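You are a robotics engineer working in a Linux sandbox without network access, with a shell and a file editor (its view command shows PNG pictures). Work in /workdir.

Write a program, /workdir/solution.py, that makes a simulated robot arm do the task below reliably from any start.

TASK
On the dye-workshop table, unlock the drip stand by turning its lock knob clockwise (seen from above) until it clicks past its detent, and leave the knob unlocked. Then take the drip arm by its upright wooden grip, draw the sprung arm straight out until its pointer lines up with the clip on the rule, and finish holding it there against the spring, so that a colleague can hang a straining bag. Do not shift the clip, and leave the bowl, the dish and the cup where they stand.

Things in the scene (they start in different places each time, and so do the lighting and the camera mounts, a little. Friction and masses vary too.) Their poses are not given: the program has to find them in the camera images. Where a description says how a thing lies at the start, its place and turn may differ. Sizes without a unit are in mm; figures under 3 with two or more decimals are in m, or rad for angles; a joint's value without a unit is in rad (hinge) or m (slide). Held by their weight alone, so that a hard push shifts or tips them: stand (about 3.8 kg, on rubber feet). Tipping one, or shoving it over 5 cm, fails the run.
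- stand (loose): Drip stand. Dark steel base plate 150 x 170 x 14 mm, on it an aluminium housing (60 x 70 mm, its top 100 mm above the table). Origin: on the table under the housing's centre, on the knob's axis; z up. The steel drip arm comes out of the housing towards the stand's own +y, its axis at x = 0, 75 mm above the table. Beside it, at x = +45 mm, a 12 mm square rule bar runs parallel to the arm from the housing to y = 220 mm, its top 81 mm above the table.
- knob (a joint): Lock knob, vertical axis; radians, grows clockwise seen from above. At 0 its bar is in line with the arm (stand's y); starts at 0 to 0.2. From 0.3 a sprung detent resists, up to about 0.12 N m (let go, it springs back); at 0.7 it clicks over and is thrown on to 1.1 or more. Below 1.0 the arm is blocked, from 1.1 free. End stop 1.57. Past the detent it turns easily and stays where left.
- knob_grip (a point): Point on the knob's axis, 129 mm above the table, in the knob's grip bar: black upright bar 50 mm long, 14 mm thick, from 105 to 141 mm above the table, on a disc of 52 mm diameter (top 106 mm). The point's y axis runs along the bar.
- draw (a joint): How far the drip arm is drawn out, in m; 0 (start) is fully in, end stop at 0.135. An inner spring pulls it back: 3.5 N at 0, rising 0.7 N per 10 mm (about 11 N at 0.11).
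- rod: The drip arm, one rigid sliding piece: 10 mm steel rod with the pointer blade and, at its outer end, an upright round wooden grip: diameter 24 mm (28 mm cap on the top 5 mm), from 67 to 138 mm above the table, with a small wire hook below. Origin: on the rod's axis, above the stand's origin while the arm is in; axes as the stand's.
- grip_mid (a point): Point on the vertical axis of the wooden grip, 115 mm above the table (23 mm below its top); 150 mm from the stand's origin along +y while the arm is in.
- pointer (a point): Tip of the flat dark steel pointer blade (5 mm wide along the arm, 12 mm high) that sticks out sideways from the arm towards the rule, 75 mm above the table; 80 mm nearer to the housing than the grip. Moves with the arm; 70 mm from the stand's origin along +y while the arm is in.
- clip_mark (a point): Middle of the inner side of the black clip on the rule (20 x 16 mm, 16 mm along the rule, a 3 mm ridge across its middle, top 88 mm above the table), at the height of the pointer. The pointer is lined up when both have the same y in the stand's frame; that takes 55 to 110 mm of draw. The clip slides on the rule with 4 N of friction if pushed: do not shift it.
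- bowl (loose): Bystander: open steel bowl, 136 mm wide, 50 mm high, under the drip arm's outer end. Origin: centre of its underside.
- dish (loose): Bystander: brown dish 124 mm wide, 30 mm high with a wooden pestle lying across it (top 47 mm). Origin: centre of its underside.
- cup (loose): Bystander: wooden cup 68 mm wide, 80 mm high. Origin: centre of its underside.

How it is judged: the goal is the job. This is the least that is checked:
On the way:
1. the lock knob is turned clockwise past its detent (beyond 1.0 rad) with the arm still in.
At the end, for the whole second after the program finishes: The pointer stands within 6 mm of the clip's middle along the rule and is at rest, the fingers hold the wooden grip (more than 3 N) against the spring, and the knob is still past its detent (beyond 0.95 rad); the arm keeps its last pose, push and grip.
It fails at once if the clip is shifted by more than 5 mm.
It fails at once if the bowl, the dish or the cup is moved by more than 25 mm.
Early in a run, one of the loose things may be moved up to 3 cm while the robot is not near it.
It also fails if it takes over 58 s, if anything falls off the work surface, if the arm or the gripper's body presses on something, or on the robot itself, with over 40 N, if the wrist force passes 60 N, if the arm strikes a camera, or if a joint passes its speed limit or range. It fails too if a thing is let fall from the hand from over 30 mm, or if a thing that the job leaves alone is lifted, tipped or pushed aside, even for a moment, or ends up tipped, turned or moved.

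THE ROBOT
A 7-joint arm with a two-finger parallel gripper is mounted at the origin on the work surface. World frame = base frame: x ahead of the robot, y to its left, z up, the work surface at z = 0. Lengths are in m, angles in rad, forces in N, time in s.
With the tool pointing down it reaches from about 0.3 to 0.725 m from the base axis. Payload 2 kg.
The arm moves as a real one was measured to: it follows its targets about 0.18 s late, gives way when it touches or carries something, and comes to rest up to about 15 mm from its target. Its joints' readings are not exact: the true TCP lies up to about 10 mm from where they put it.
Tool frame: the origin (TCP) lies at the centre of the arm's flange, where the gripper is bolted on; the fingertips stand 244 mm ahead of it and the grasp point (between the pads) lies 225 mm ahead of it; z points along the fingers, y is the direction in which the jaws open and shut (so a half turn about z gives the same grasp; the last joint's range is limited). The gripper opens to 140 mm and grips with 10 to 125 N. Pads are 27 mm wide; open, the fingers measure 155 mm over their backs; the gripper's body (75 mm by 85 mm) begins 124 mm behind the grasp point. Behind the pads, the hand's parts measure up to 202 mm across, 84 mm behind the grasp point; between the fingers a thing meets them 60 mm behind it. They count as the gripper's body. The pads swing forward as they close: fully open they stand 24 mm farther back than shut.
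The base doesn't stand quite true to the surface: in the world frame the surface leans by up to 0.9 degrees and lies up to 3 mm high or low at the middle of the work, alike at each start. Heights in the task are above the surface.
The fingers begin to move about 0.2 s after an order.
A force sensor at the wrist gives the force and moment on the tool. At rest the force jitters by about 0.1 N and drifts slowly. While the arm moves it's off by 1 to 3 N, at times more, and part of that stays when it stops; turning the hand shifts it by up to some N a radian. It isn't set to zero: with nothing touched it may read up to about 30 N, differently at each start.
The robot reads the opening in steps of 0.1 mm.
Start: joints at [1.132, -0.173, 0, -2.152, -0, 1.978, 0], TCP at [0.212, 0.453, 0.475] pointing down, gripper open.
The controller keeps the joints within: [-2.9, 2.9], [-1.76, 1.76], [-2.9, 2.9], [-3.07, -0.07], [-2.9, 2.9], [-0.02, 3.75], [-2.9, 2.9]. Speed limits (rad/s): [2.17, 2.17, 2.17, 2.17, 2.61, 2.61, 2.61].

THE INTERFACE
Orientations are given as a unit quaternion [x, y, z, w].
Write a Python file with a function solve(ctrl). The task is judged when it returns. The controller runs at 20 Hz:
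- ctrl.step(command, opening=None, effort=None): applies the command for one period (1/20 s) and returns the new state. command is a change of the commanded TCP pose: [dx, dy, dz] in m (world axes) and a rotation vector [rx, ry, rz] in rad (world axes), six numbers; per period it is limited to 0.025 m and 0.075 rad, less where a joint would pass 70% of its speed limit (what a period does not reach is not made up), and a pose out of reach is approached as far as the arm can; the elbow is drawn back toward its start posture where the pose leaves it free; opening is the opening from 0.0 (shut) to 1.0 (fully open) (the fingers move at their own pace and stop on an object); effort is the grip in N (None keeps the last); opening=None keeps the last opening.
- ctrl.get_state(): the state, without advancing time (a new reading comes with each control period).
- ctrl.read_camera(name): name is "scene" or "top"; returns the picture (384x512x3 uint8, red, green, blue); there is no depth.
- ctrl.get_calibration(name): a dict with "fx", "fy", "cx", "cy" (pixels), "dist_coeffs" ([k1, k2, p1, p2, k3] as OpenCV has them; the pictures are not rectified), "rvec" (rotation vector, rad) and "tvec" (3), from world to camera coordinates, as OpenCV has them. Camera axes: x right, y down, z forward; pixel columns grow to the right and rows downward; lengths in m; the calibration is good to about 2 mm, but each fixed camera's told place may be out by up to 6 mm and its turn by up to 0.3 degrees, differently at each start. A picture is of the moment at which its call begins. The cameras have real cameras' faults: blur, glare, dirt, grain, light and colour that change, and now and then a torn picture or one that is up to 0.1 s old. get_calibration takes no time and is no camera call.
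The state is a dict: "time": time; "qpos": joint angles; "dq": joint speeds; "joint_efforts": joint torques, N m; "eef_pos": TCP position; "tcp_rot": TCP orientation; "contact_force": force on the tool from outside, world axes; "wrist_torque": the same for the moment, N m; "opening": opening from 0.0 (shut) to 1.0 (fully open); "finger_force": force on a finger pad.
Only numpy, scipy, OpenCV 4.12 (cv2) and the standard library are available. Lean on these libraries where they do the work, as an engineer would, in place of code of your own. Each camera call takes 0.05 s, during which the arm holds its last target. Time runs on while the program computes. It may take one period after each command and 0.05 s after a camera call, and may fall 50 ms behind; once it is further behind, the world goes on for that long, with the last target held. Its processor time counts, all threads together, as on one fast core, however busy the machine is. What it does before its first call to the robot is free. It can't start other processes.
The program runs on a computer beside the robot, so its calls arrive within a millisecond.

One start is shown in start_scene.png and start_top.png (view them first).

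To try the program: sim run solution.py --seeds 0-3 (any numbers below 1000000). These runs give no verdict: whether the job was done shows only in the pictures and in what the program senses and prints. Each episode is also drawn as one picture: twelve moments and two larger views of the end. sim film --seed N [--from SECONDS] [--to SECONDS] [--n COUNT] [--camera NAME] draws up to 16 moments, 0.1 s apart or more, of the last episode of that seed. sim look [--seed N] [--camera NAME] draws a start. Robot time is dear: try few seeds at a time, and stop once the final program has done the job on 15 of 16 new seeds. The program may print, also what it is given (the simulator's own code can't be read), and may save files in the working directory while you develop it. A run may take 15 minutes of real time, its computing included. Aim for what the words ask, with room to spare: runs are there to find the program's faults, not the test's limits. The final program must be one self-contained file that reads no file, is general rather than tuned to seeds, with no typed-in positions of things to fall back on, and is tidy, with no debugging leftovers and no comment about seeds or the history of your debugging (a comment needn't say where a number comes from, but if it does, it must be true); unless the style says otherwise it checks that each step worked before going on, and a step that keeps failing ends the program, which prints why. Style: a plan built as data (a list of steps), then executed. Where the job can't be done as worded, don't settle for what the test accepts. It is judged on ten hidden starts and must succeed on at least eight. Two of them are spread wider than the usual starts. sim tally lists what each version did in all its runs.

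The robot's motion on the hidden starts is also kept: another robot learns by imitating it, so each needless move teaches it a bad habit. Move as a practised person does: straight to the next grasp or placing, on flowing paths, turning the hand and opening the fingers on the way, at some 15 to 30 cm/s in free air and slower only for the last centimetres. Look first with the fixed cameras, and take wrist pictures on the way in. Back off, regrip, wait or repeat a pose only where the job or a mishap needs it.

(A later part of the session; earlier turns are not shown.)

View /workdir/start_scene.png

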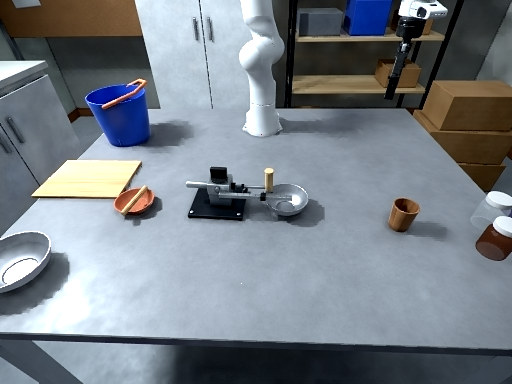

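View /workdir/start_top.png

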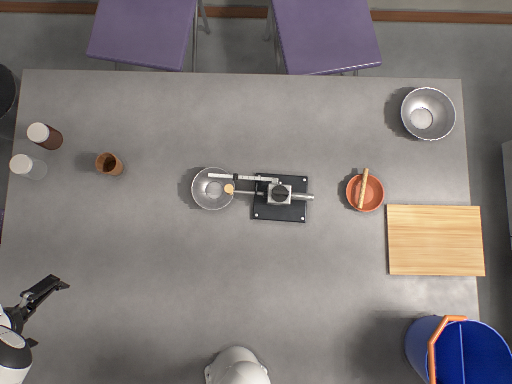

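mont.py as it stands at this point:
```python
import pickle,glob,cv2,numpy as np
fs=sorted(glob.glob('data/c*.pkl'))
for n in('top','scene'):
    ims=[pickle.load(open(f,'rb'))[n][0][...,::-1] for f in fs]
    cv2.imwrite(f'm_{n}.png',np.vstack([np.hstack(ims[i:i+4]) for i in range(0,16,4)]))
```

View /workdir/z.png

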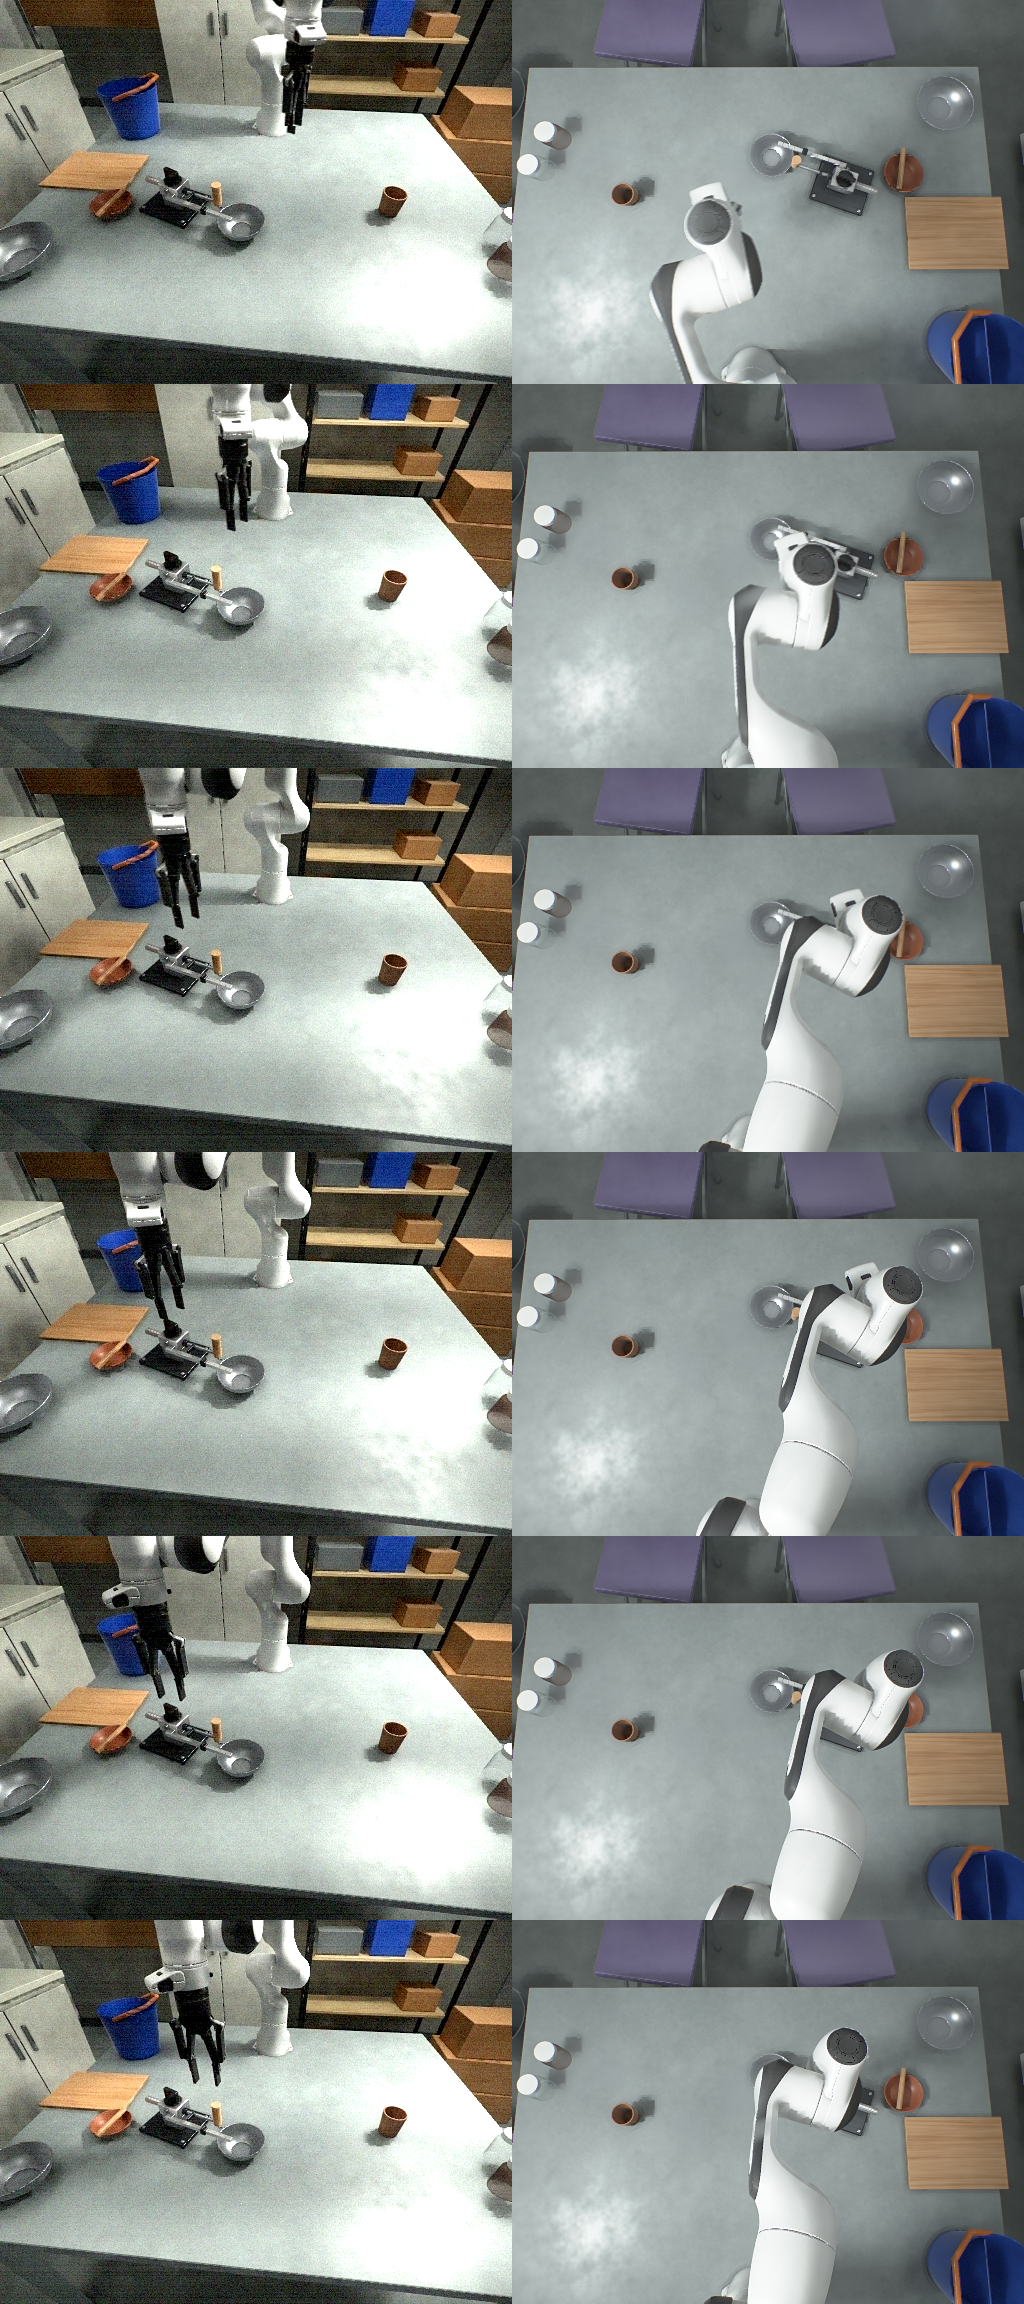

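```bash
cd /workdir; cat > solution.py <<'E'
"""Unlock the drip stand, then draw its arm out to the clip and hold it there.

The stand is found by fitting its outline to the pictures of both fixed cameras. The hand gives way
to contact forces while it grips, so the knob shows where the stand is in the arm's own readings.
The draw is made by the arm's readings and checked with the scene camera. PLAN lists the steps.
"""
from collections import Counter, namedtuple

import cv2
import numpy as np
from scipy.optimize import least_squares
from scipy.spatial.transform import Rotation

cv2.setNumThreads(1)


class StepFailed(Exception):
    """A step did not have the effect it should have had."""


def require(condition, reason):
    if not condition:
        raise StepFailed(reason)


# ---------------------------------------------------------------------------------------------
# The stand, in its own frame (m, rad)
# ---------------------------------------------------------------------------------------------

def box(x, y, z):
    return np.array([(a, b, c) for a in x for b in y for c in z])


def post(y, radius, z):
    angles = np.linspace(0, 2 * np.pi, 20, endpoint=False)
    return np.array([(radius * np.cos(a), y + radius * np.sin(a), c) for a in angles for c in z])


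GRIP_Y, POINTER_Y = .150, .070
DRAW_RANGE = (.055, .110)
KNOB_START, KNOB_OPEN, KNOB_FREE = .1, 1.4, 1.2
SPRING_PRELOAD, SPRING_RATE = 3.5, 70.

PLATE = box((-.075, .075), (-.095, .075), (.002, .014))
HOUSING = box((-.030, .030), (-.035, .035), (.014, .100))
HOUSING_TOP = box((-.030, .030), (-.035, .035), (.099, .100))
TAIL = box((-.010, .010), (-.115, -.035), (.065, .085))
ROD = box((-.005, .005), (.035, .140), (.070, .080))
RULE = box((.039, .051), (.005, .220), (.069, .081))
DISC = post(0, .026, (.100, .106))
BAR = box((-.007, .007), (-.025, .025), (.105, .141))
GRIP = np.vstack([post(GRIP_Y, .012, (.067,)), post(GRIP_Y, .014, (.138,))])

# The lean of the work surface in the base frame, measured from camera fits of the stand.
LEAN = Rotation.from_rotvec([.014, 0, 0]).as_matrix()


def stand_axes(yaw):
    c, s = np.cos(yaw), np.sin(yaw)
    return LEAN @ [[c, -s, 0], [s, c, 0], [0, 0, 1]]


def to_world(pose, points):
    """Stand frame to world frame; a pose is (x, y, yaw) on the work surface."""
    return np.asarray(points) @ stand_axes(pose[2]).T + LEAN @ [pose[0], pose[1], 0]


def to_stand(pose, points):
    return (points - to_world(pose, np.zeros(3))) @ stand_axes(pose[2])


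def wrap(angle):
    return (angle + np.pi) % (2 * np.pi) - np.pi


# ---------------------------------------------------------------------------------------------
# Seeing
# ---------------------------------------------------------------------------------------------

# sign is +1 for a part that is brighter in its layer than its surroundings, -1 for a darker one.
Feature = namedtuple("Feature", "solid layer sign hidden_by")
PLATE_EDGE = Feature(PLATE, "grey", -1, (HOUSING, TAIL, ROD, RULE))
BAR_EDGE = Feature(BAR, "grey", -1, (DISC,))
GRIP_EDGE = Feature(GRIP, "wood", 1, ())
TOP_FEATURES = (PLATE_EDGE, GRIP_EDGE, Feature(DISC, "grey", -1, (BAR,)),
                Feature(HOUSING_TOP, "grey", 1, (BAR,)), Feature(RULE, "grey", 1, (HOUSING,)))
SCENE_FEATURES = (PLATE_EDGE, GRIP_EDGE, BAR_EDGE)
GOOD_FIT = .5  # share of the outline that must lie on edges in the picture


class View:
    """A fresh picture from a fixed camera, as a brightness layer and a wood-colour layer."""

    def __init__(self, ctrl, name):
        c = ctrl.get_calibration(name)
        self.matrix = np.array([[c["fx"], 0, c["cx"]], [0, c["fy"], c["cy"]], [0, 0, 1]])
        self.rotation = Rotation.from_rotvec(c["rvec"]).as_matrix()
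        self.eye = -self.rotation.T @ c["tvec"]
        rgb = ctrl.read_camera(name)
        if np.any(c["dist_coeffs"]):
            rgb = cv2.undistort(rgb, self.matrix, np.asarray(c["dist_coeffs"]))
        rgb = cv2.GaussianBlur(rgb.astype(np.float32), (0, 0), .6)
        self.layers = {"grey": cv2.cvtColor(rgb, cv2.COLOR_RGB2GRAY), "wood": rgb[..., 0] - rgb[..., 2]}

    def project(self, points):
        rays = (points - self.eye) @ (self.matrix @ self.rotation).T
        return rays[..., :2] / rays[..., 2:]

    def sample(self, layer, pixels):
        return cv2.remap(self.layers[layer], pixels.astype(np.float32), None,
                         cv2.INTER_LINEAR, borderMode=cv2.BORDER_REPLICATE)


def outline(view, pose, feature):
    """Stand-frame points on a feature's visible outline, and their outward normals in the picture."""
    pixels = view.project(to_world(pose, feature.solid))
    hull = cv2.convexHull(pixels.astype(np.float32), returnPoints=False).ravel()
    hull = np.append(hull, hull[0])
    sides = np.diff(pixels[hull], axis=0)
    arc = np.append(0, np.cumsum(np.linalg.norm(sides, axis=1)))
    stations = np.arange(.75, arc[-1], 1.5)
    points = np.column_stack([np.interp(stations, arc, column) for column in feature.solid[hull].T])
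    normals = sides[np.searchsorted(arc, stations) - 1][:, ::-1] * [1, -1]
    normals /= np.linalg.norm(normals, axis=1, keepdims=True)
    rays = to_stand(pose, view.eye) - points
    seen = np.ones(len(points), bool)
    for solid in feature.hidden_by:
        hits = np.stack([solid.min(0) - points, solid.max(0) - points]) / rays
        seen &= np.maximum(hits.min(0).max(1), .002) > hits.max(0).min(1)
    return points[seen], normals[seen]


def best_shift(view, features, pose, reach=.045):
    """The pose, slid over the table to where the outlines meet most contrast."""
    steps = np.arange(-reach, reach + .001, .003)
    shifts = box(steps, steps, (0,))
    score = 0
    for feature in features:
        points, normals = (a[::2] for a in outline(view, pose, feature))
        pixels = view.project(to_world(pose, points) + shifts[:, None])
        step = view.sample(feature.layer, pixels - normals) - view.sample(feature.layer, pixels + normals)
        score += np.tanh(feature.sign * step / 20).mean(1)
    return pose + shifts[score.argmax()]


def find_edges(view, feature, pixels, normals, reach):
    """For each outline point, the offset (px) to the strongest edge along its normal, and a weight."""
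    offsets = np.arange(-reach - .75, reach + .76, .25)
    profile = view.sample(feature.layer, pixels[:, None] + offsets[:, None] * normals[:, None])
    step = feature.sign * (profile[:, :-4] - profile[:, 4:])
    best = step[:, 1:-1].argmax(1) + 1
    before, peak, after = (step[np.arange(len(step)), best + k] for k in (-1, 0, 1))
    is_peak = (peak >= before) & (peak >= after) & (peak > 0)
    between = is_peak * .5 * (before - after) / np.minimum(before - 2 * peak + after, -1e-6)
    weights = np.minimum(is_peak * peak / max(np.percentile(peak, 70), 4), 1)
    return offsets[2:-2][best] + .25 * between, weights


def fit_pose(view, features, pose):
    """Refine a pose on the picture's edges. Returns it with the share of the outline that fits."""
    outlines = [outline(view, pose, feature) for feature in features]
    points, normals = (np.vstack(part) for part in zip(*outlines))
    owner = np.repeat(np.arange(len(features)), [len(p) for p, _ in outlines])
    # Blur and glare make each part look a little larger or smaller, so its swell is fitted too.
    swell = np.eye(len(features))[owner]
    units = np.array([.003, .003, .03])
    for reach in (3, 2, 1.5):
        pixels = view.project(to_world(pose, points))
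        edges = [find_edges(view, feature, pixels[owner == k], normals[owner == k], reach)
                 for k, feature in enumerate(features)]
        offsets, weights = (np.concatenate(part) for part in zip(*edges))
        slopes = [((view.project(to_world(pose + nudge, points)) - pixels) * normals).sum(1)
                  for nudge in np.diag(units)]
        model = np.column_stack([*slopes, swell])
        weighted = weights[:, None] * model
        change = least_squares(lambda x: weighted @ x - weights * offsets, np.zeros(model.shape[1]),
                               jac=lambda x: weighted.copy(), loss="soft_l1", f_scale=.3, max_nfev=6).x
        pose = pose + units * change[:3]
    return pose, np.mean((np.abs(model @ change - offsets) < .7) & (weights > .3))


def refit_pose(view, features, pose):
    """As fit_pose, for a stand that may be some centimetres from the given pose."""
    return fit_pose(view, features, best_shift(view, features, pose))


def search_stand(view):
    """Likely poses in a top picture, best first: the knob by its rings, the yaw by the wooden grip."""
    cell, half = .004, 30
    xs, ys = np.arange(.1, .95, cell), np.arange(-.75, .75, cell)
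    grid = np.stack(np.meshgrid(xs, ys, [.1], indexing="ij"), -1)[:, :, 0]
    radius = cell * np.hypot(*np.mgrid[-half:half + 1, -half:half + 1])
    rings = np.select([radius < .025, radius < .037, radius < .08], [0, 1.5, .15], 1).astype(np.float32)
    match = cv2.matchTemplate(view.sample("grey", view.project(grid)), rings, cv2.TM_CCOEFF_NORMED)
    peaks = np.argwhere(match == cv2.dilate(match, np.ones((9, 9))))
    yaws = np.arange(-np.pi, np.pi, .03)
    turns = np.array([stand_axes(yaw).T for yaw in yaws])
    for i, j in peaks[np.argsort(-match[tuple(peaks.T)])[:4]] + half:
        within, around = (view.sample("wood", view.project(post(GRIP_Y, r, (.13,)) @ turns + [xs[i], ys[j], 0]))
                          for r in (.007, .03))
        blob = within.mean(1) - np.percentile(around, 85, axis=1)
        yield np.array([xs[i], ys[j], yaws[blob.argmax()]])


def find_band(ys, profile, width):
    """The middle of the bright band of this width in a profile, and the mean height of its flanks."""
    def flank(at):
        return sum(np.interp(at + d, ys, profile) - np.interp(at - d, ys, profile) for d in (.001, .003)) / 2

    rise, fall = flank(ys - width / 2), -flank(ys + width / 2)
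    best = np.argmax(rise + fall + np.minimum(rise, fall))
    return ys[best], (rise[best] + fall[best]) / 2


def profile_along(view, layer, pose, xs, ys, zs):
    """A layer's mean over the stand's xs and zs, for each of its ys."""
    points = np.stack(np.meshgrid(ys, xs, zs, indexing="ij"), -1).reshape(len(ys), -1, 3)
    return view.sample(layer, view.project(to_world(pose, points))).mean(1)


def see_clip(view, pose):
    """The draw that the clip asks for; the clip is the dark band on the rule."""
    ys = POINTER_Y + np.arange(DRAW_RANGE[0] - .022, DRAW_RANGE[1] + .022, .00025)
    profile = profile_along(view, "grey", pose, np.linspace(.042, .050, 5), ys, [.082])
    y, contrast = find_band(ys, -np.log(profile + 20), .016)
    return y - POINTER_Y if contrast > .08 else np.nan


def see_draw(view, pose, expected):
    """How far the arm is drawn, from the foot of the wooden grip, which shows below the fingers."""
    ys = GRIP_Y + expected + np.arange(-.04, .04, .00025)
    profile = profile_along(view, "wood", pose, [0], ys, np.linspace(.068, .084, 6))
    y, contrast = find_band(ys, profile, .024)
    return y - GRIP_Y if contrast > 4 else np.nan


class Stand:
    """Where the stand is, and how far its arm is to be drawn."""

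    def __init__(self, ctrl):
        self.ctrl = ctrl
        top, scene = View(ctrl, "top"), View(ctrl, "scene")
        for guess in search_stand(top):
            top_pose, fit = fit_pose(top, TOP_FEATURES, guess)
            if fit > GOOD_FIT:
                break
        require(fit > GOOD_FIT, "the top camera does not show the stand")
        top_pose, _ = fit_pose(top, TOP_FEATURES, top_pose)
        self.scene_pose, fit = refit_pose(scene, SCENE_FEATURES, top_pose)
        require(fit > GOOD_FIT, "the scene camera does not show the stand")

        # The cameras' errors are averaged by taking the place nearest to both lines of sight.
        sights = [(view.eye, to_world(pose, [0, 0, .08])) for view, pose in ((top, top_pose), (scene, self.scene_pose))]
        self.pose = top_pose.copy()
        self.pose[:2] = least_squares(lambda xy: np.concatenate(
            [np.cross(to_world([*xy, 0], [0, 0, .08]) - at, at - eye) / np.linalg.norm(at - eye)
             for eye, at in sights]), top_pose[:2]).x

        clips = [see_clip(top, top_pose), see_clip(scene, self.scene_pose)]
        require(abs(clips[0] - clips[1]) < .005, "the cameras do not agree on the clip")
        self.wanted_draw = np.average(clips, weights=[2, 1])
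        self.draw_bias = see_draw(scene, self.scene_pose, 0)
        require(abs(self.draw_bias) < .005, "the scene camera does not show the grip")

    def watch(self):
        """Follow the stand with the scene camera, in case someone moves it."""
        pose, fit = refit_pose(View(self.ctrl, "scene"), SCENE_FEATURES, self.scene_pose)
        moved = pose - self.scene_pose
        if fit > GOOD_FIT and np.hypot(*moved[:2]) > .003:
            self.pose += moved
            self.scene_pose = pose

    def measure_draw(self, expected):
        view = View(self.ctrl, "scene")
        return see_draw(view, self.scene_pose, expected) - self.draw_bias


# ---------------------------------------------------------------------------------------------
# Moving
# ---------------------------------------------------------------------------------------------

PERIOD = .05
GRASP_POINT = .225
FULL_OPENING = .140
STEP_LIMITS = np.array([.024, .07])
FORCE_LIMIT = 25.
RIGID = np.zeros((3, 3))


class Arm:
    """Steers the grasp point, fingers down. A hand pose is (x, y, z, yaw).

    Feedback on the pose overcomes the joints' friction. Along the directions that the projection
    `soft` picks out, the hand gives way to the wrist force instead.
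    """
    LAGS = np.array([.10, .18, .26])
    GAIN, INTEGRAL_GAIN = .5, 3.5
    YIELD, YIELD_RATE, FORCE_NOISE = .0004, .003, 1.

    def __init__(self, ctrl):
        self.ctrl = ctrl
        self.pose = np.zeros(4)
        self.read(ctrl.get_state())
        self.goal = self.pose.copy()
        self.trail = [np.r_[self.time, self.goal]]
        self.owed = np.zeros(4)
        self.correction = np.zeros(4)
        self.forces = [self.state["contact_force"]]
        self.tare()

    def read(self, state):
        self.state, self.time = state, state["time"]
        axes = Rotation.from_quat(state["tcp_rot"]).as_matrix()
        yaw = self.pose[3] + wrap(np.arctan2(axes[1, 0], axes[0, 0]) - self.pose[3])
        self.pose = np.r_[state["eef_pos"] + GRASP_POINT * axes[:, 2], yaw]
        self.opening = state["opening"] * FULL_OPENING

    def tare(self):
        self.force_zero = np.mean(self.forces[-4:], axis=0)

    @property
    def force(self):
        return np.mean(self.forces[-2:], axis=0) - self.force_zero

    def step(self, goal, opening=None, effort=None, soft=RIGID):
        """One control period towards a hand pose."""
        trail = np.array(self.trail[-12:])
        due = np.array([np.interp(self.time - self.LAGS, trail[:, 0], column).mean() for column in trail.T[1:]])
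        error = due - self.pose
        error[:3] -= soft @ error[:3]
        push = np.r_[soft @ self.force, 0]
        push *= max(0, 1 - self.FORCE_NOISE / max(np.linalg.norm(push), 1e-9))
        correction = self.GAIN * error + self.YIELD * push
        self.owed += (goal - self.goal + correction - self.correction
                      + PERIOD * (self.INTEGRAL_GAIN * error + self.YIELD_RATE * push))
        self.goal, self.correction = np.array(goal), correction
        sizes = np.array([np.linalg.norm(self.owed[:3]), abs(self.owed[3])])
        move = self.owed / max(1, *(sizes / STEP_LIMITS))
        self.owed -= move
        self.read(self.ctrl.step([*move[:3], 0, 0, move[3]], opening and opening / FULL_OPENING, effort))
        self.trail.append(np.r_[self.time - PERIOD, self.goal])
        self.forces.append(self.state["contact_force"])

    def accept_pose(self):
        """Make the place to which the hand has given way its goal."""
        self.goal = self.pose.copy()
        self.trail = [np.r_[self.time, self.goal]]
        self.correction = np.zeros(4)

    def progress(self, length, speed, speed_up=.4, slow_down=.6):
        """Yield the share of a path that is due in each period, with smooth ends (times in s)."""
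        duration = max(length / speed + (speed_up + slow_down) / 2, speed_up + slow_down)
        times = np.linspace(0, duration, 200)
        ramps = np.clip(np.minimum(times / speed_up, (duration - times) / slow_down), 0, 1)
        covered = np.cumsum(np.sin(np.pi / 2 * ramps) ** 2)
        start, share = self.ctrl.get_state()["time"], 0
        while share < 1:
            share = np.interp(self.ctrl.get_state()["time"] + PERIOD - start, times, covered / covered[-1])
            yield share

    def holds(self, width):
        return abs(self.opening - width) < .006 and self.state["finger_force"] > 3


def arch(start, end, height, leave_upward):
    """A curve that comes down on its end from above, as its points and their distances along it."""
    above_end = np.r_[end[:2], height]
    departure = np.r_[start[:2] if leave_upward else (start[:2] + end[:2]) / 2, height]
    t = np.linspace(0, 1, 100)[:, None]
    points = (1 - t) ** 3 * start + 3 * t * (1 - t) ** 2 * departure + 3 * t ** 2 * (1 - t) * above_end + t ** 3 * end
    return points, np.append(0, np.cumsum(np.linalg.norm(np.diff(points, axis=0), axis=1)))


# ---------------------------------------------------------------------------------------------
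# The steps
# ---------------------------------------------------------------------------------------------

class Job:
    """What the steps share."""

    def __init__(self, ctrl):
        self.ctrl = ctrl
        self.arm = Arm(ctrl)
        self.stand = None
        self.jaw_lines = []  # hand poses in which the jaws were centred on the knob
        self.home = None  # the grasp point while it holds the grip with the drip arm fully in


def find_stand(job):
    job.stand = Stand(job.ctrl)


def reach(job, point, turn, opening, speed, watch):
    """Arch over to a point of the stand, with the hand turned clockwise from the arm's direction."""
    arm, stand = job.arm, job.stand
    start, stand_pose = arm.goal.copy(), stand.pose.copy()
    yaw = stand_pose[2] + np.pi / 2 - turn
    # Of the two equal grasps, take the one that leaves the last joint near mid-range at the end.
    end = to_world(stand_pose, point)
    yaw += np.pi * np.round((np.arctan2(end[1], end[0]) - stand_pose[2]) / np.pi)
    low = start[2] < .19
    points, distances = arch(start[:3], end, .235 if low else start[2], leave_upward=low)
    followed, next_look = np.zeros(4), arm.time + .5
    arm.tare()
    for share in arm.progress(distances[-1], speed):
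        place = [np.interp(share * distances[-1], distances, column) for column in points.T]
        moved = np.r_[to_world(stand.pose, point) - end, stand.pose[2] - stand_pose[2]]
        followed += .3 * (moved - followed)
        arm.step(np.r_[place, start[3] + min(1, 1.15 * share) * (yaw - start[3])] + followed, opening)
        require(np.linalg.norm(arm.force) < 12, "the hand met something on the way")
        if watch and arm.time > next_look and share < .93:
            stand.watch()
            next_look = arm.time + .4
    for _ in range(20):
        if np.linalg.norm(arm.pose[:3] - arm.goal[:3]) < .004:
            return
        arm.step(arm.goal)
    raise StepFailed("the hand did not arrive")


def close_on(job, width, effort):
    """Close gently on a part, letting the first finger that touches centre the hand."""
    arm = job.arm
    jaw = np.array([-np.sin(arm.goal[3]), np.cos(arm.goal[3]), 0])
    opening = arm.opening
    for period in range(50):
        if period == 4:
            arm.tare()
        opening = max(opening - (.006 if opening > width + .03 else .0025), .001)
        arm.step(arm.goal, opening, effort, soft=np.outer(jaw, jaw) if period >= 4 else RIGID)
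        if arm.holds(width) and abs(arm.force @ jaw) < 4:
            arm.step(arm.goal, .001, soft=np.outer(jaw, jaw))
            arm.accept_pose()
            return
    raise StepFailed(f"the fingers stopped at {arm.opening * 1000:.0f} mm, not on a part of {width * 1000:.0f} mm")


def turn_knob(job):
    """Turn the knob to its open position, and learn from it where the stand is for the arm."""
    arm, stand = job.arm, job.stand
    start, track = arm.goal.copy(), []
    angle = KNOB_OPEN - KNOB_START
    for share in [*[]] or arm.progress(angle, 1.1, .3, .3):
        arm.step(start - [0, 0, 0, share * angle], soft=np.diag([1., 1, 0]))
        track.append(arm.pose)
        require(np.linalg.norm(arm.force) < FORCE_LIMIT, "the knob resists too much")
    for _ in range(4):
        arm.step(arm.goal, soft=np.diag([1., 1, 0]))
        track.append(arm.pose)
    require(arm.holds(.014) and KNOB_START + start[3] - arm.pose[3] > KNOB_FREE, "the knob did not turn")
    track = np.array(track)
    jaws = np.column_stack([-np.sin(track[:, 3]), np.cos(track[:, 3])])
    seen = to_world(stand.pose, [0, 0, .13])[:2]
    stand.pose[:2] += np.linalg.lstsq(jaws, (jaws * (track[:, :2] - seen)).sum(1), rcond=None)[0]
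    arm.accept_pose()


def let_go(job, opening):
    arm = job.arm
    for _ in range(20):
        arm.step(arm.goal, opening)
        if arm.state["finger_force"] < 1:
            return
    raise StepFailed("the fingers did not open")


def draw_to(job, draw, speed):
    arm = job.arm
    along = stand_axes(job.stand.pose[2])[:, 1]
    across = np.eye(3) - np.outer(along, along)
    start = arm.goal.copy()
    distance = draw - (start[:3] - job.home) @ along
    for share in arm.progress(abs(distance), speed, .3, .6):
        arm.step(start + np.r_[share * distance * along, 0], soft=across)
        require(np.linalg.norm(arm.force) < FORCE_LIMIT, "the drip arm is blocked")
    for _ in range(30):
        before = arm.pose
        arm.step(arm.goal, soft=across)
        if abs((arm.pose - arm.goal)[:3] @ along) < .001 and abs((arm.pose - before)[:3] @ along) < .0002:
            break
    return (arm.pose[:3] - job.home) @ along


def draw_arm(job):
    along = stand_axes(job.stand.pose[2])[:, 1]
    drawn = job.stand.measure_draw(0)
    job.home = job.arm.pose[:3] - drawn * along
    done = draw_to(job, job.stand.wanted_draw, .12)
    print("draw0", drawn, "want", job.stand.wanted_draw, "odo", done, "seen", job.stand.measure_draw(done))


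Step = namedtuple("Step", "name action settings retry_from")
PLAN = [
    Step("find the stand", find_stand, {}, "find the stand"),
    Step("reach the knob", reach, dict(point=(0, 0, .138), turn=KNOB_START, opening=.06, speed=.28, watch=True),
         "reach the knob"),
    Step("grip the knob", close_on, dict(width=.014, effort=20), "reach the knob"),
    Step("turn the knob", turn_knob, {}, None),
    Step("let go of the knob", let_go, dict(opening=.066), "let go of the knob"),
    Step("reach the grip", reach, dict(point=(0, GRIP_Y, .115), turn=np.pi / 2, opening=.066, speed=.2, watch=False),
         "reach the grip"),
    Step("take the grip", close_on, dict(width=.026, effort=40), "reach the grip"),
    Step("draw the arm", draw_arm, {}, None),
]


def solve(ctrl):
    job = Job(ctrl)
    names = [step.name for step in PLAN]
    failures = Counter()
    index = 0
    while index < len(PLAN):
        step = PLAN[index]
        try:
            step.action(job, **step.settings)
            index += 1
        except StepFailed as reason:
            failures[step.name] += 1
            if step.retry_from is None or failures[step.name] == 3:
                print(f"Stopped: could not {step.name}: {reason}.")
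                return
            print(f"Trying again to {step.name}: {reason}.")
            index = names.index(step.retry_from)
E
cat > t5.py <<'E'
import pickle,glob,time
from solution import *
np.set_printoptions(precision=2,suppress=True)
class C:
    def __init__(s,d,i): s.d=d;s.i=i
    def get_calibration(s,n): return s.d['cal'][n]
    def read_camera(s,n): return s.d[n][s.i]
for k,f in enumerate(sorted(glob.glob('data/c*.pkl'))):
    d=pickle.load(open(f,'rb'))
    for i in range(4):
        c=C(d,i);t=time.process_time()
        try: S=Stand(c)
        except StepFailed as e: print(k,i,e);continue
        t1=time.process_time();S.watch();t2=time.process_time()
        T=View(c,'top');tp,q=fit_pose(T,TOP_FEATURES,refit_pose(T,TOP_FEATURES,S.pose)[0]);V=View(c,'scene');sp,qs=refit_pose(V,SCENE_FEATURES,S.pose+[.02,-.025,.05])
        if i<2: print(k,i,'%.2f %.2f'%(q,qs),(S.scene_pose-tp)*[1e3,1e3,57.3],(sp-S.scene_pose)*[1e3,1e3,57.3],np.array([see_clip(T,tp),see_clip(V,S.scene_pose),S.draw_bias])*1e3,'%.3f %.3f'%(t1-t,t2-t1))
E
OMP_NUM_THREADS=1 python3 t5.py
cat > devtail.py <<'E'

# ---- development logging ----
import pickle as _p, time as _t
_solve=solve
class _C:
    def __init__(s,c): s.c=c;s.L=[];s.I=[];s.name='';s.cal={n:c.get_calibration(n) for n in('top','scene')};s.M=[]
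    def get_state(s): return s.c.get_state()
    def get_calibration(s,n): return s.cal[n]
    def read_camera(s,n):
        t=s.c.get_state()['time'];im=s.c.read_camera(n);s.I.append((t,n,im));return im
    def step(s,cmd,o=None,e=None):
        st=s.c.step(cmd,o,e);j=getattr(s,'job',None)
        s.L.append((s.name,np.array(cmd),o,st,j.arm.goal.copy(),j.arm.force_zero.copy(),j.stand.pose.copy()));return st
def solve(ctrl):
    c=_C(ctrl)
    def w(st):
        def f(job,**k):
            c.job=job;c.name=st.name;st.action(job,**k)
            c.M.append((st.name,ctrl.get_state()['time'],job.stand.pose.copy(),job.stand.scene_pose.copy(),job.stand.wanted_draw))
        return st._replace(action=f)
    PLAN[:]=[w(s) for s in PLAN]
    try:
        _solve(c);c.name='after'
        for i in range(20): c.step(np.zeros(6))
        c.read_camera('scene');c.read_camera('top')
    finally:
        fn='/workdir/data/r%d.pkl'%_t.time_ns();print(fn);_p.dump((c.L,c.I,c.M,c.cal),open(fn,'wb'))
E
cat > show.py <<'E'
import pickle,sys
from solution import *
np.set_printoptions(precision=1,suppress=True,linewidth=220,formatter={'float':lambda x:'%6.1f'%x})
L,I,M,cal=pickle.load(open(sys.argv[1],'rb'));ev=int(sys.argv[2]);cum=np.zeros(3);p0=M[0][2];A=stand_axes(p0[2])
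t0=float(sys.argv[3]) if len(sys.argv)>3 else 0;t1=float(sys.argv[4]) if len(sys.argv)>4 else 99
for i,(n,c,o,s,g,z,sp) in enumerate(L):
    R=Rotation.from_quat(s['tcp_rot']).as_matrix();p=s['eef_pos']+R[:,2]*.225
    if i==0: cum=p.copy()
    cum+=c[:3]
    if i%ev==0 and t0<=s['time']<=t1: print('%5.2f %-9s'%(s['time'],n[:4]+n[-5:]),'p',to_stand(p0,p)*1e3,'goal-p',(g[:3]-p)@A*1e3,'cmd-p',(cum-p)@A*1e3,'k %.2f'%(p0[2]+np.pi/2-np.arctan2(R[1,0],R[0,0])),'F',(s['contact_force']-z)@A,'%.1f %.1f'%(s['opening']*140,s['finger_force']))
for m in M: print(m[0],m[1],(m[2]-p0)*1e3)
E
```

```text
0 0 the cameras do not agree on the clip
0 1 the cameras do not agree on the clip
0 2 the cameras do not agree on the clip
0 3 the cameras do not agree on the clip
1 0 the cameras do not agree on the clip
1 1 the cameras do not agree on the clip
1 2 the cameras do not agree on the clip
1 3 the cameras do not agree on the clip
2 0 the cameras do not agree on the clip
2 1 the cameras do not agree on the clip
2 2 the cameras do not agree on the clip
2 3 the cameras do not agree on the clip
3 0 the cameras do not agree on the clip
3 1 the cameras do not agree on the clip
3 2 the cameras do not agree on the clip
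3 3 the cameras do not agree on the clip
4 0 the cameras do not agree on the clip
4 1 the cameras do not agree on the clip
4 2 the cameras do not agree on the clip
4 3 the cameras do not agree on the clip
5 0 the cameras do not agree on the clip
5 1 the cameras do not agree on the clip
5 2 the cameras do not agree on the clip
5 3 the cameras do not agree on the clip
6 0 the cameras do not agree on the clip
6 1 the cameras do not agree on the clip
6 2 the cameras do not agree on the clip
6 3 the cameras do not agree on the clip
7 0 the cameras do not agree on the clip
7 1 the cameras do not agree on the clip
7 2 the cameras do not agree on the clip
7 3 the cameras do not agree on the clip
8 0 the cameras do not agree on the clip
8 1 the cameras do not agree on the clip
8 2 the cameras do not agree on the clip
8 3 the cameras do not agree on the clip
9 0 the cameras do not agree on the clip
9 1 the cameras do not agree on the clip
9 2 the top camera does not show the stand
9 3 the cameras do not agree on the clip
10 0 the cameras do not agree on the clip
10 1 the cameras do not agree on the clip
10 2 the cameras do not agree on the clip
10 3 the cameras do not agree on the clip
11 0 the cameras do not agree on the clip
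11 1 the cameras do not agree on the clip
11 2 the cameras do not agree on the clip
11 3 the cameras do not agree on the clip
12 0 the cameras do not agree on the clip
12 1 the cameras do not agree on the clip
12 2 the cameras do not agree on the clip
12 3 the cameras do not agree on the clip
13 0 the cameras do not agree on the clip
13 1 the cameras do not agree on the clip
13 2 the cameras do not agree on the clip
13 3 the cameras do not agree on the clip
14 0 the cameras do not agree on the clip
14 1 the cameras do not agree on the clip
14 2 the cameras do not agree on the clip
14 3 the cameras do not agree on the clip
15 0 the cameras do not agree on the clip
15 1 the cameras do not agree on the clip
15 2 the cameras do not agree on the clip
15 3 the cameras do not agree on the clip
```

```bash
cd /workdir; python3 - <<'E'
s=open('solution.py').read()
s=s.replace('''    points = np.stack(np.meshgrid(ys, xs, zs, indexing="ij"), -1).reshape(len(ys), -1, 3)
''','''    points = box(xs, [0], zs) + np.outer(ys, [0, 1, 0])[:, None]
''').replace('[*[]] or ','')
open('solution.py','w').write(s)
import pickle,glob,cv2,numpy as np
d=pickle.load(open(sorted(glob.glob('data/c*.pkl'))[9],'rb'));cv2.imwrite('z.png',np.hstack(d['top'][1:3])[...,::-1])
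E
OMP_NUM_THREADS=1 python3 t5.py
```

View /workdir/z.png

```text
0 0 0.84 0.93 [-1.49  3.21  0.81] [-0.03 -0.01 -0.05] [101.75  99.5    0.25] 0.053 0.016
0 1 0.83 0.92 [-1.49  3.    0.9 ] [-0.05  0.02 -0.05] [102.    99.5    0.25] 0.047 0.016
1 0 0.88 0.94 [2.5 5.7 1.1] [ 0.19  0.02 -0.14] [108.75 107.25   0.5 ] 0.047 0.017
1 1 0.87 0.94 [2.48 5.65 1.13] [-0.03  0.09 -0.03] [108.75 107.25   0.5 ] 0.046 0.015
2 0 0.88 0.80 [-12.75  -3.41   0.73] [-0.09 -0.17 -0.  ] [65.   63.75 -1.25] 0.048 0.016
2 1 0.88 0.84 [-12.46  -3.28   0.42] [-0.02 -0.13 -0.01] [65.   64.25 -1.  ] 0.048 0.015
3 0 0.89 0.91 [14.42 -8.99  0.55] [0.2  0.05 0.2 ] [79.25 76.75  0.5 ] 0.050 0.017
3 1 0.89 0.88 [14.18 -8.94  0.88] [ 0.21 -0.01 -0.05] [79.25 76.75  0.25] 0.047 0.016
4 0 0.90 0.84 [ 3.39 -2.86  1.1 ] [ 0.11  0.06 -0.04] [78.5  78.25  0.  ] 0.049 0.016
4 1 0.91 0.83 [ 3.67 -2.82  0.83] [0.03 0.16 0.07] [78.5  78.75  0.75] 0.044 0.016
5 0 0.91 0.81 [1.55 0.6  0.2 ] [ 0.15 -0.14  0.06] [74.5  77.    0.75] 0.050 0.017
5 1 0.91 0.83 [1.64 0.64 0.18] [ 0.07 -0.2   0.12] [74.5 77.   0.5] 0.051 0.019
6 0 0.85 0.87 [5.44 2.46 0.51] [ 0.    0.02 -0.  ] [98.25 97.75  1.25] 0.048 0.016
6 1 0.87 0.89 [5.12 2.41 0.58] [ 0.03  0.02 -0.06] [98.5  97.75  1.25] 0.042 0.015
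7 0 0.91 0.97 [-1.45  4.13 -0.08] [ 0.05 -0.03  0.04] [85.25 86.    0.5 ] 0.047 0.016
7 1 0.91 0.97 [-1.58  4.08 -0.06] [ 0.08 -0.02  0.05] [85.25 86.    0.5 ] 0.048 0.016
8 0 0.89 0.82 [9.32 3.77 0.24] [ 0.15  0.13 -0.16] [80.25 81.   -0.25] 0.048 0.016
8 1 0.88 0.83 [9.36 3.75 0.27] [ 0.14  0.05 -0.12] [80.   80.75 -0.25] 0.046 0.016
9 0 0.88 0.77 [-4.8   1.56  0.92] [-0.24 -0.09 -0.02] [97.5  96.   -1.25] 0.047 0.017
9 1 0.86 0.76 [-5.05  1.38  1.14] [-0.1  -0.1  -0.05] [97.5  96.   -1.25] 0.047 0.016
9 2 the top camera does not show the stand
10 0 0.91 0.88 [5.63 5.   0.04] [-0.02 -0.03 -0.1 ] [105.25 105.    -0.25] 0.047 0.016
10 1 0.89 0.91 [5.65 5.   0.04] [ 0.04 -0.01 -0.08] [105.25 105.25   0.  ] 0.044 0.015
11 0 0.81 0.80 [ 6.82 -2.93 -0.56] [ 0.15 -0.09  0.31] [98.   99.25  0.  ] 0.046 0.016
11 1 0.80 0.79 [ 6.82 -2.92 -0.41] [ 0.26 -0.03  0.12] [97.75 99.    0.  ] 0.048 0.016
12 0 0.90 0.73 [10.51 -2.1  -0.56] [ 0.29 -0.47  0.17] [80.   80.   -1.75] 0.048 0.016
12 1 0.89 0.74 [10.53 -2.15 -0.48] [ 0.22 -0.35  0.17] [80.   79.75 -2.25] 0.049 0.016
13 0 0.87 0.91 [ 5.49 -2.16  0.88] [-0.25  0.01  0.14] [83.5 81.5 -1. ] 0.049 0.016
13 1 0.87 0.87 [ 5.47 -1.8   0.94] [-0.12 -0.11  0.11] [83.5  81.25 -0.5 ] 0.048 0.017
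14 0 0.87 0.86 [ 6.74 -3.9   0.12] [-0.03  0.1  -0.01] [103.75 103.    -1.5 ] 0.048 0.018
14 1 0.87 0.83 [ 6.78 -3.98 -0.06] [0.05 0.11 0.01] [103.75 103.    -1.25] 0.050 0.017
15 0 0.90 0.93 [-4.61 -0.77  0.57] [-0.1  -0.02  0.08] [77.25 76.75 -0.5 ] 0.050 0.016
15 1 0.89 0.95 [-4.66 -0.72  0.62] [-0.18  0.04  0.02] [77.25 76.75 -0.5 ] 0.049 0.016
```

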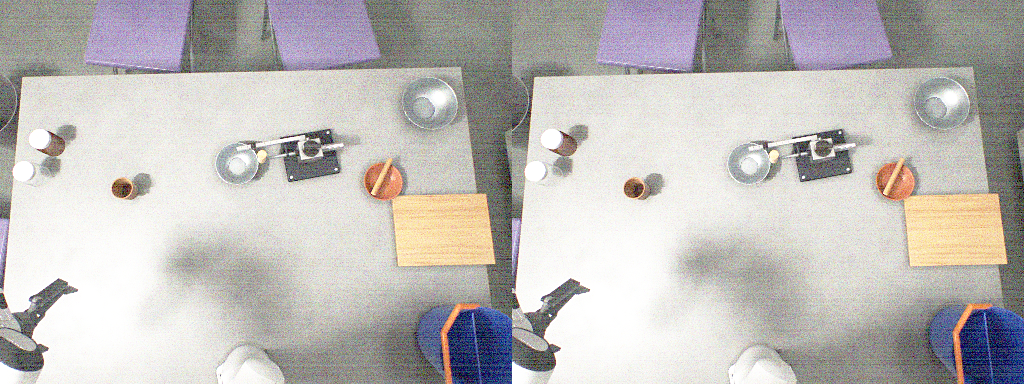

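```bash
cd /workdir; cat > t6.py <<'E'
exec(open('t5.py').read().split('for k,f')[0])
d=pickle.load(open(sorted(glob.glob('data/c*.pkl'))[9],'rb'))
for i in range(4):
    T=View(C(d,i),'top')
    for g in search_stand(T): print(i,g*1000,fit_pose(T,TOP_FEATURES,g)[1])
E
python3 t6.py
```

```text
0 [ 648.   -202.    158.41] 0.8734939759036144
0 [ 548.   -426.    -81.59] 0.2997032640949555
0 [620.    10.   848.41] 0.31845238095238093
0 [ 256.    -26.   1868.41] 0.40161725067385445
1 [ 648.   -202.    158.41] 0.8644578313253012
1 [ 548.   -426.    818.41] 0.2976190476190476
1 [  616.      10.   -1761.59] 0.31044776119402984
1 [ 260.    -18.   2708.41] 0.30662983425414364
2 [ 636.   -202.     98.41] 0.24850299401197604
2 [ 544.   -422.   -501.59] 0.3033033033033033
2 [ 616.     10.   1478.41] 0.36904761904761907
2 [ 252.    -26.   1178.41] 0.31266846361185985
3 [ 648.   -202.    158.41] 0.8614457831325302
3 [ 548.   -426.    878.41] 0.2916666666666667
3 [ 620.     10.   -531.59] 0.3044776119402985
3 [ 248.    -26.   -231.59] 0.3398876404494382
```

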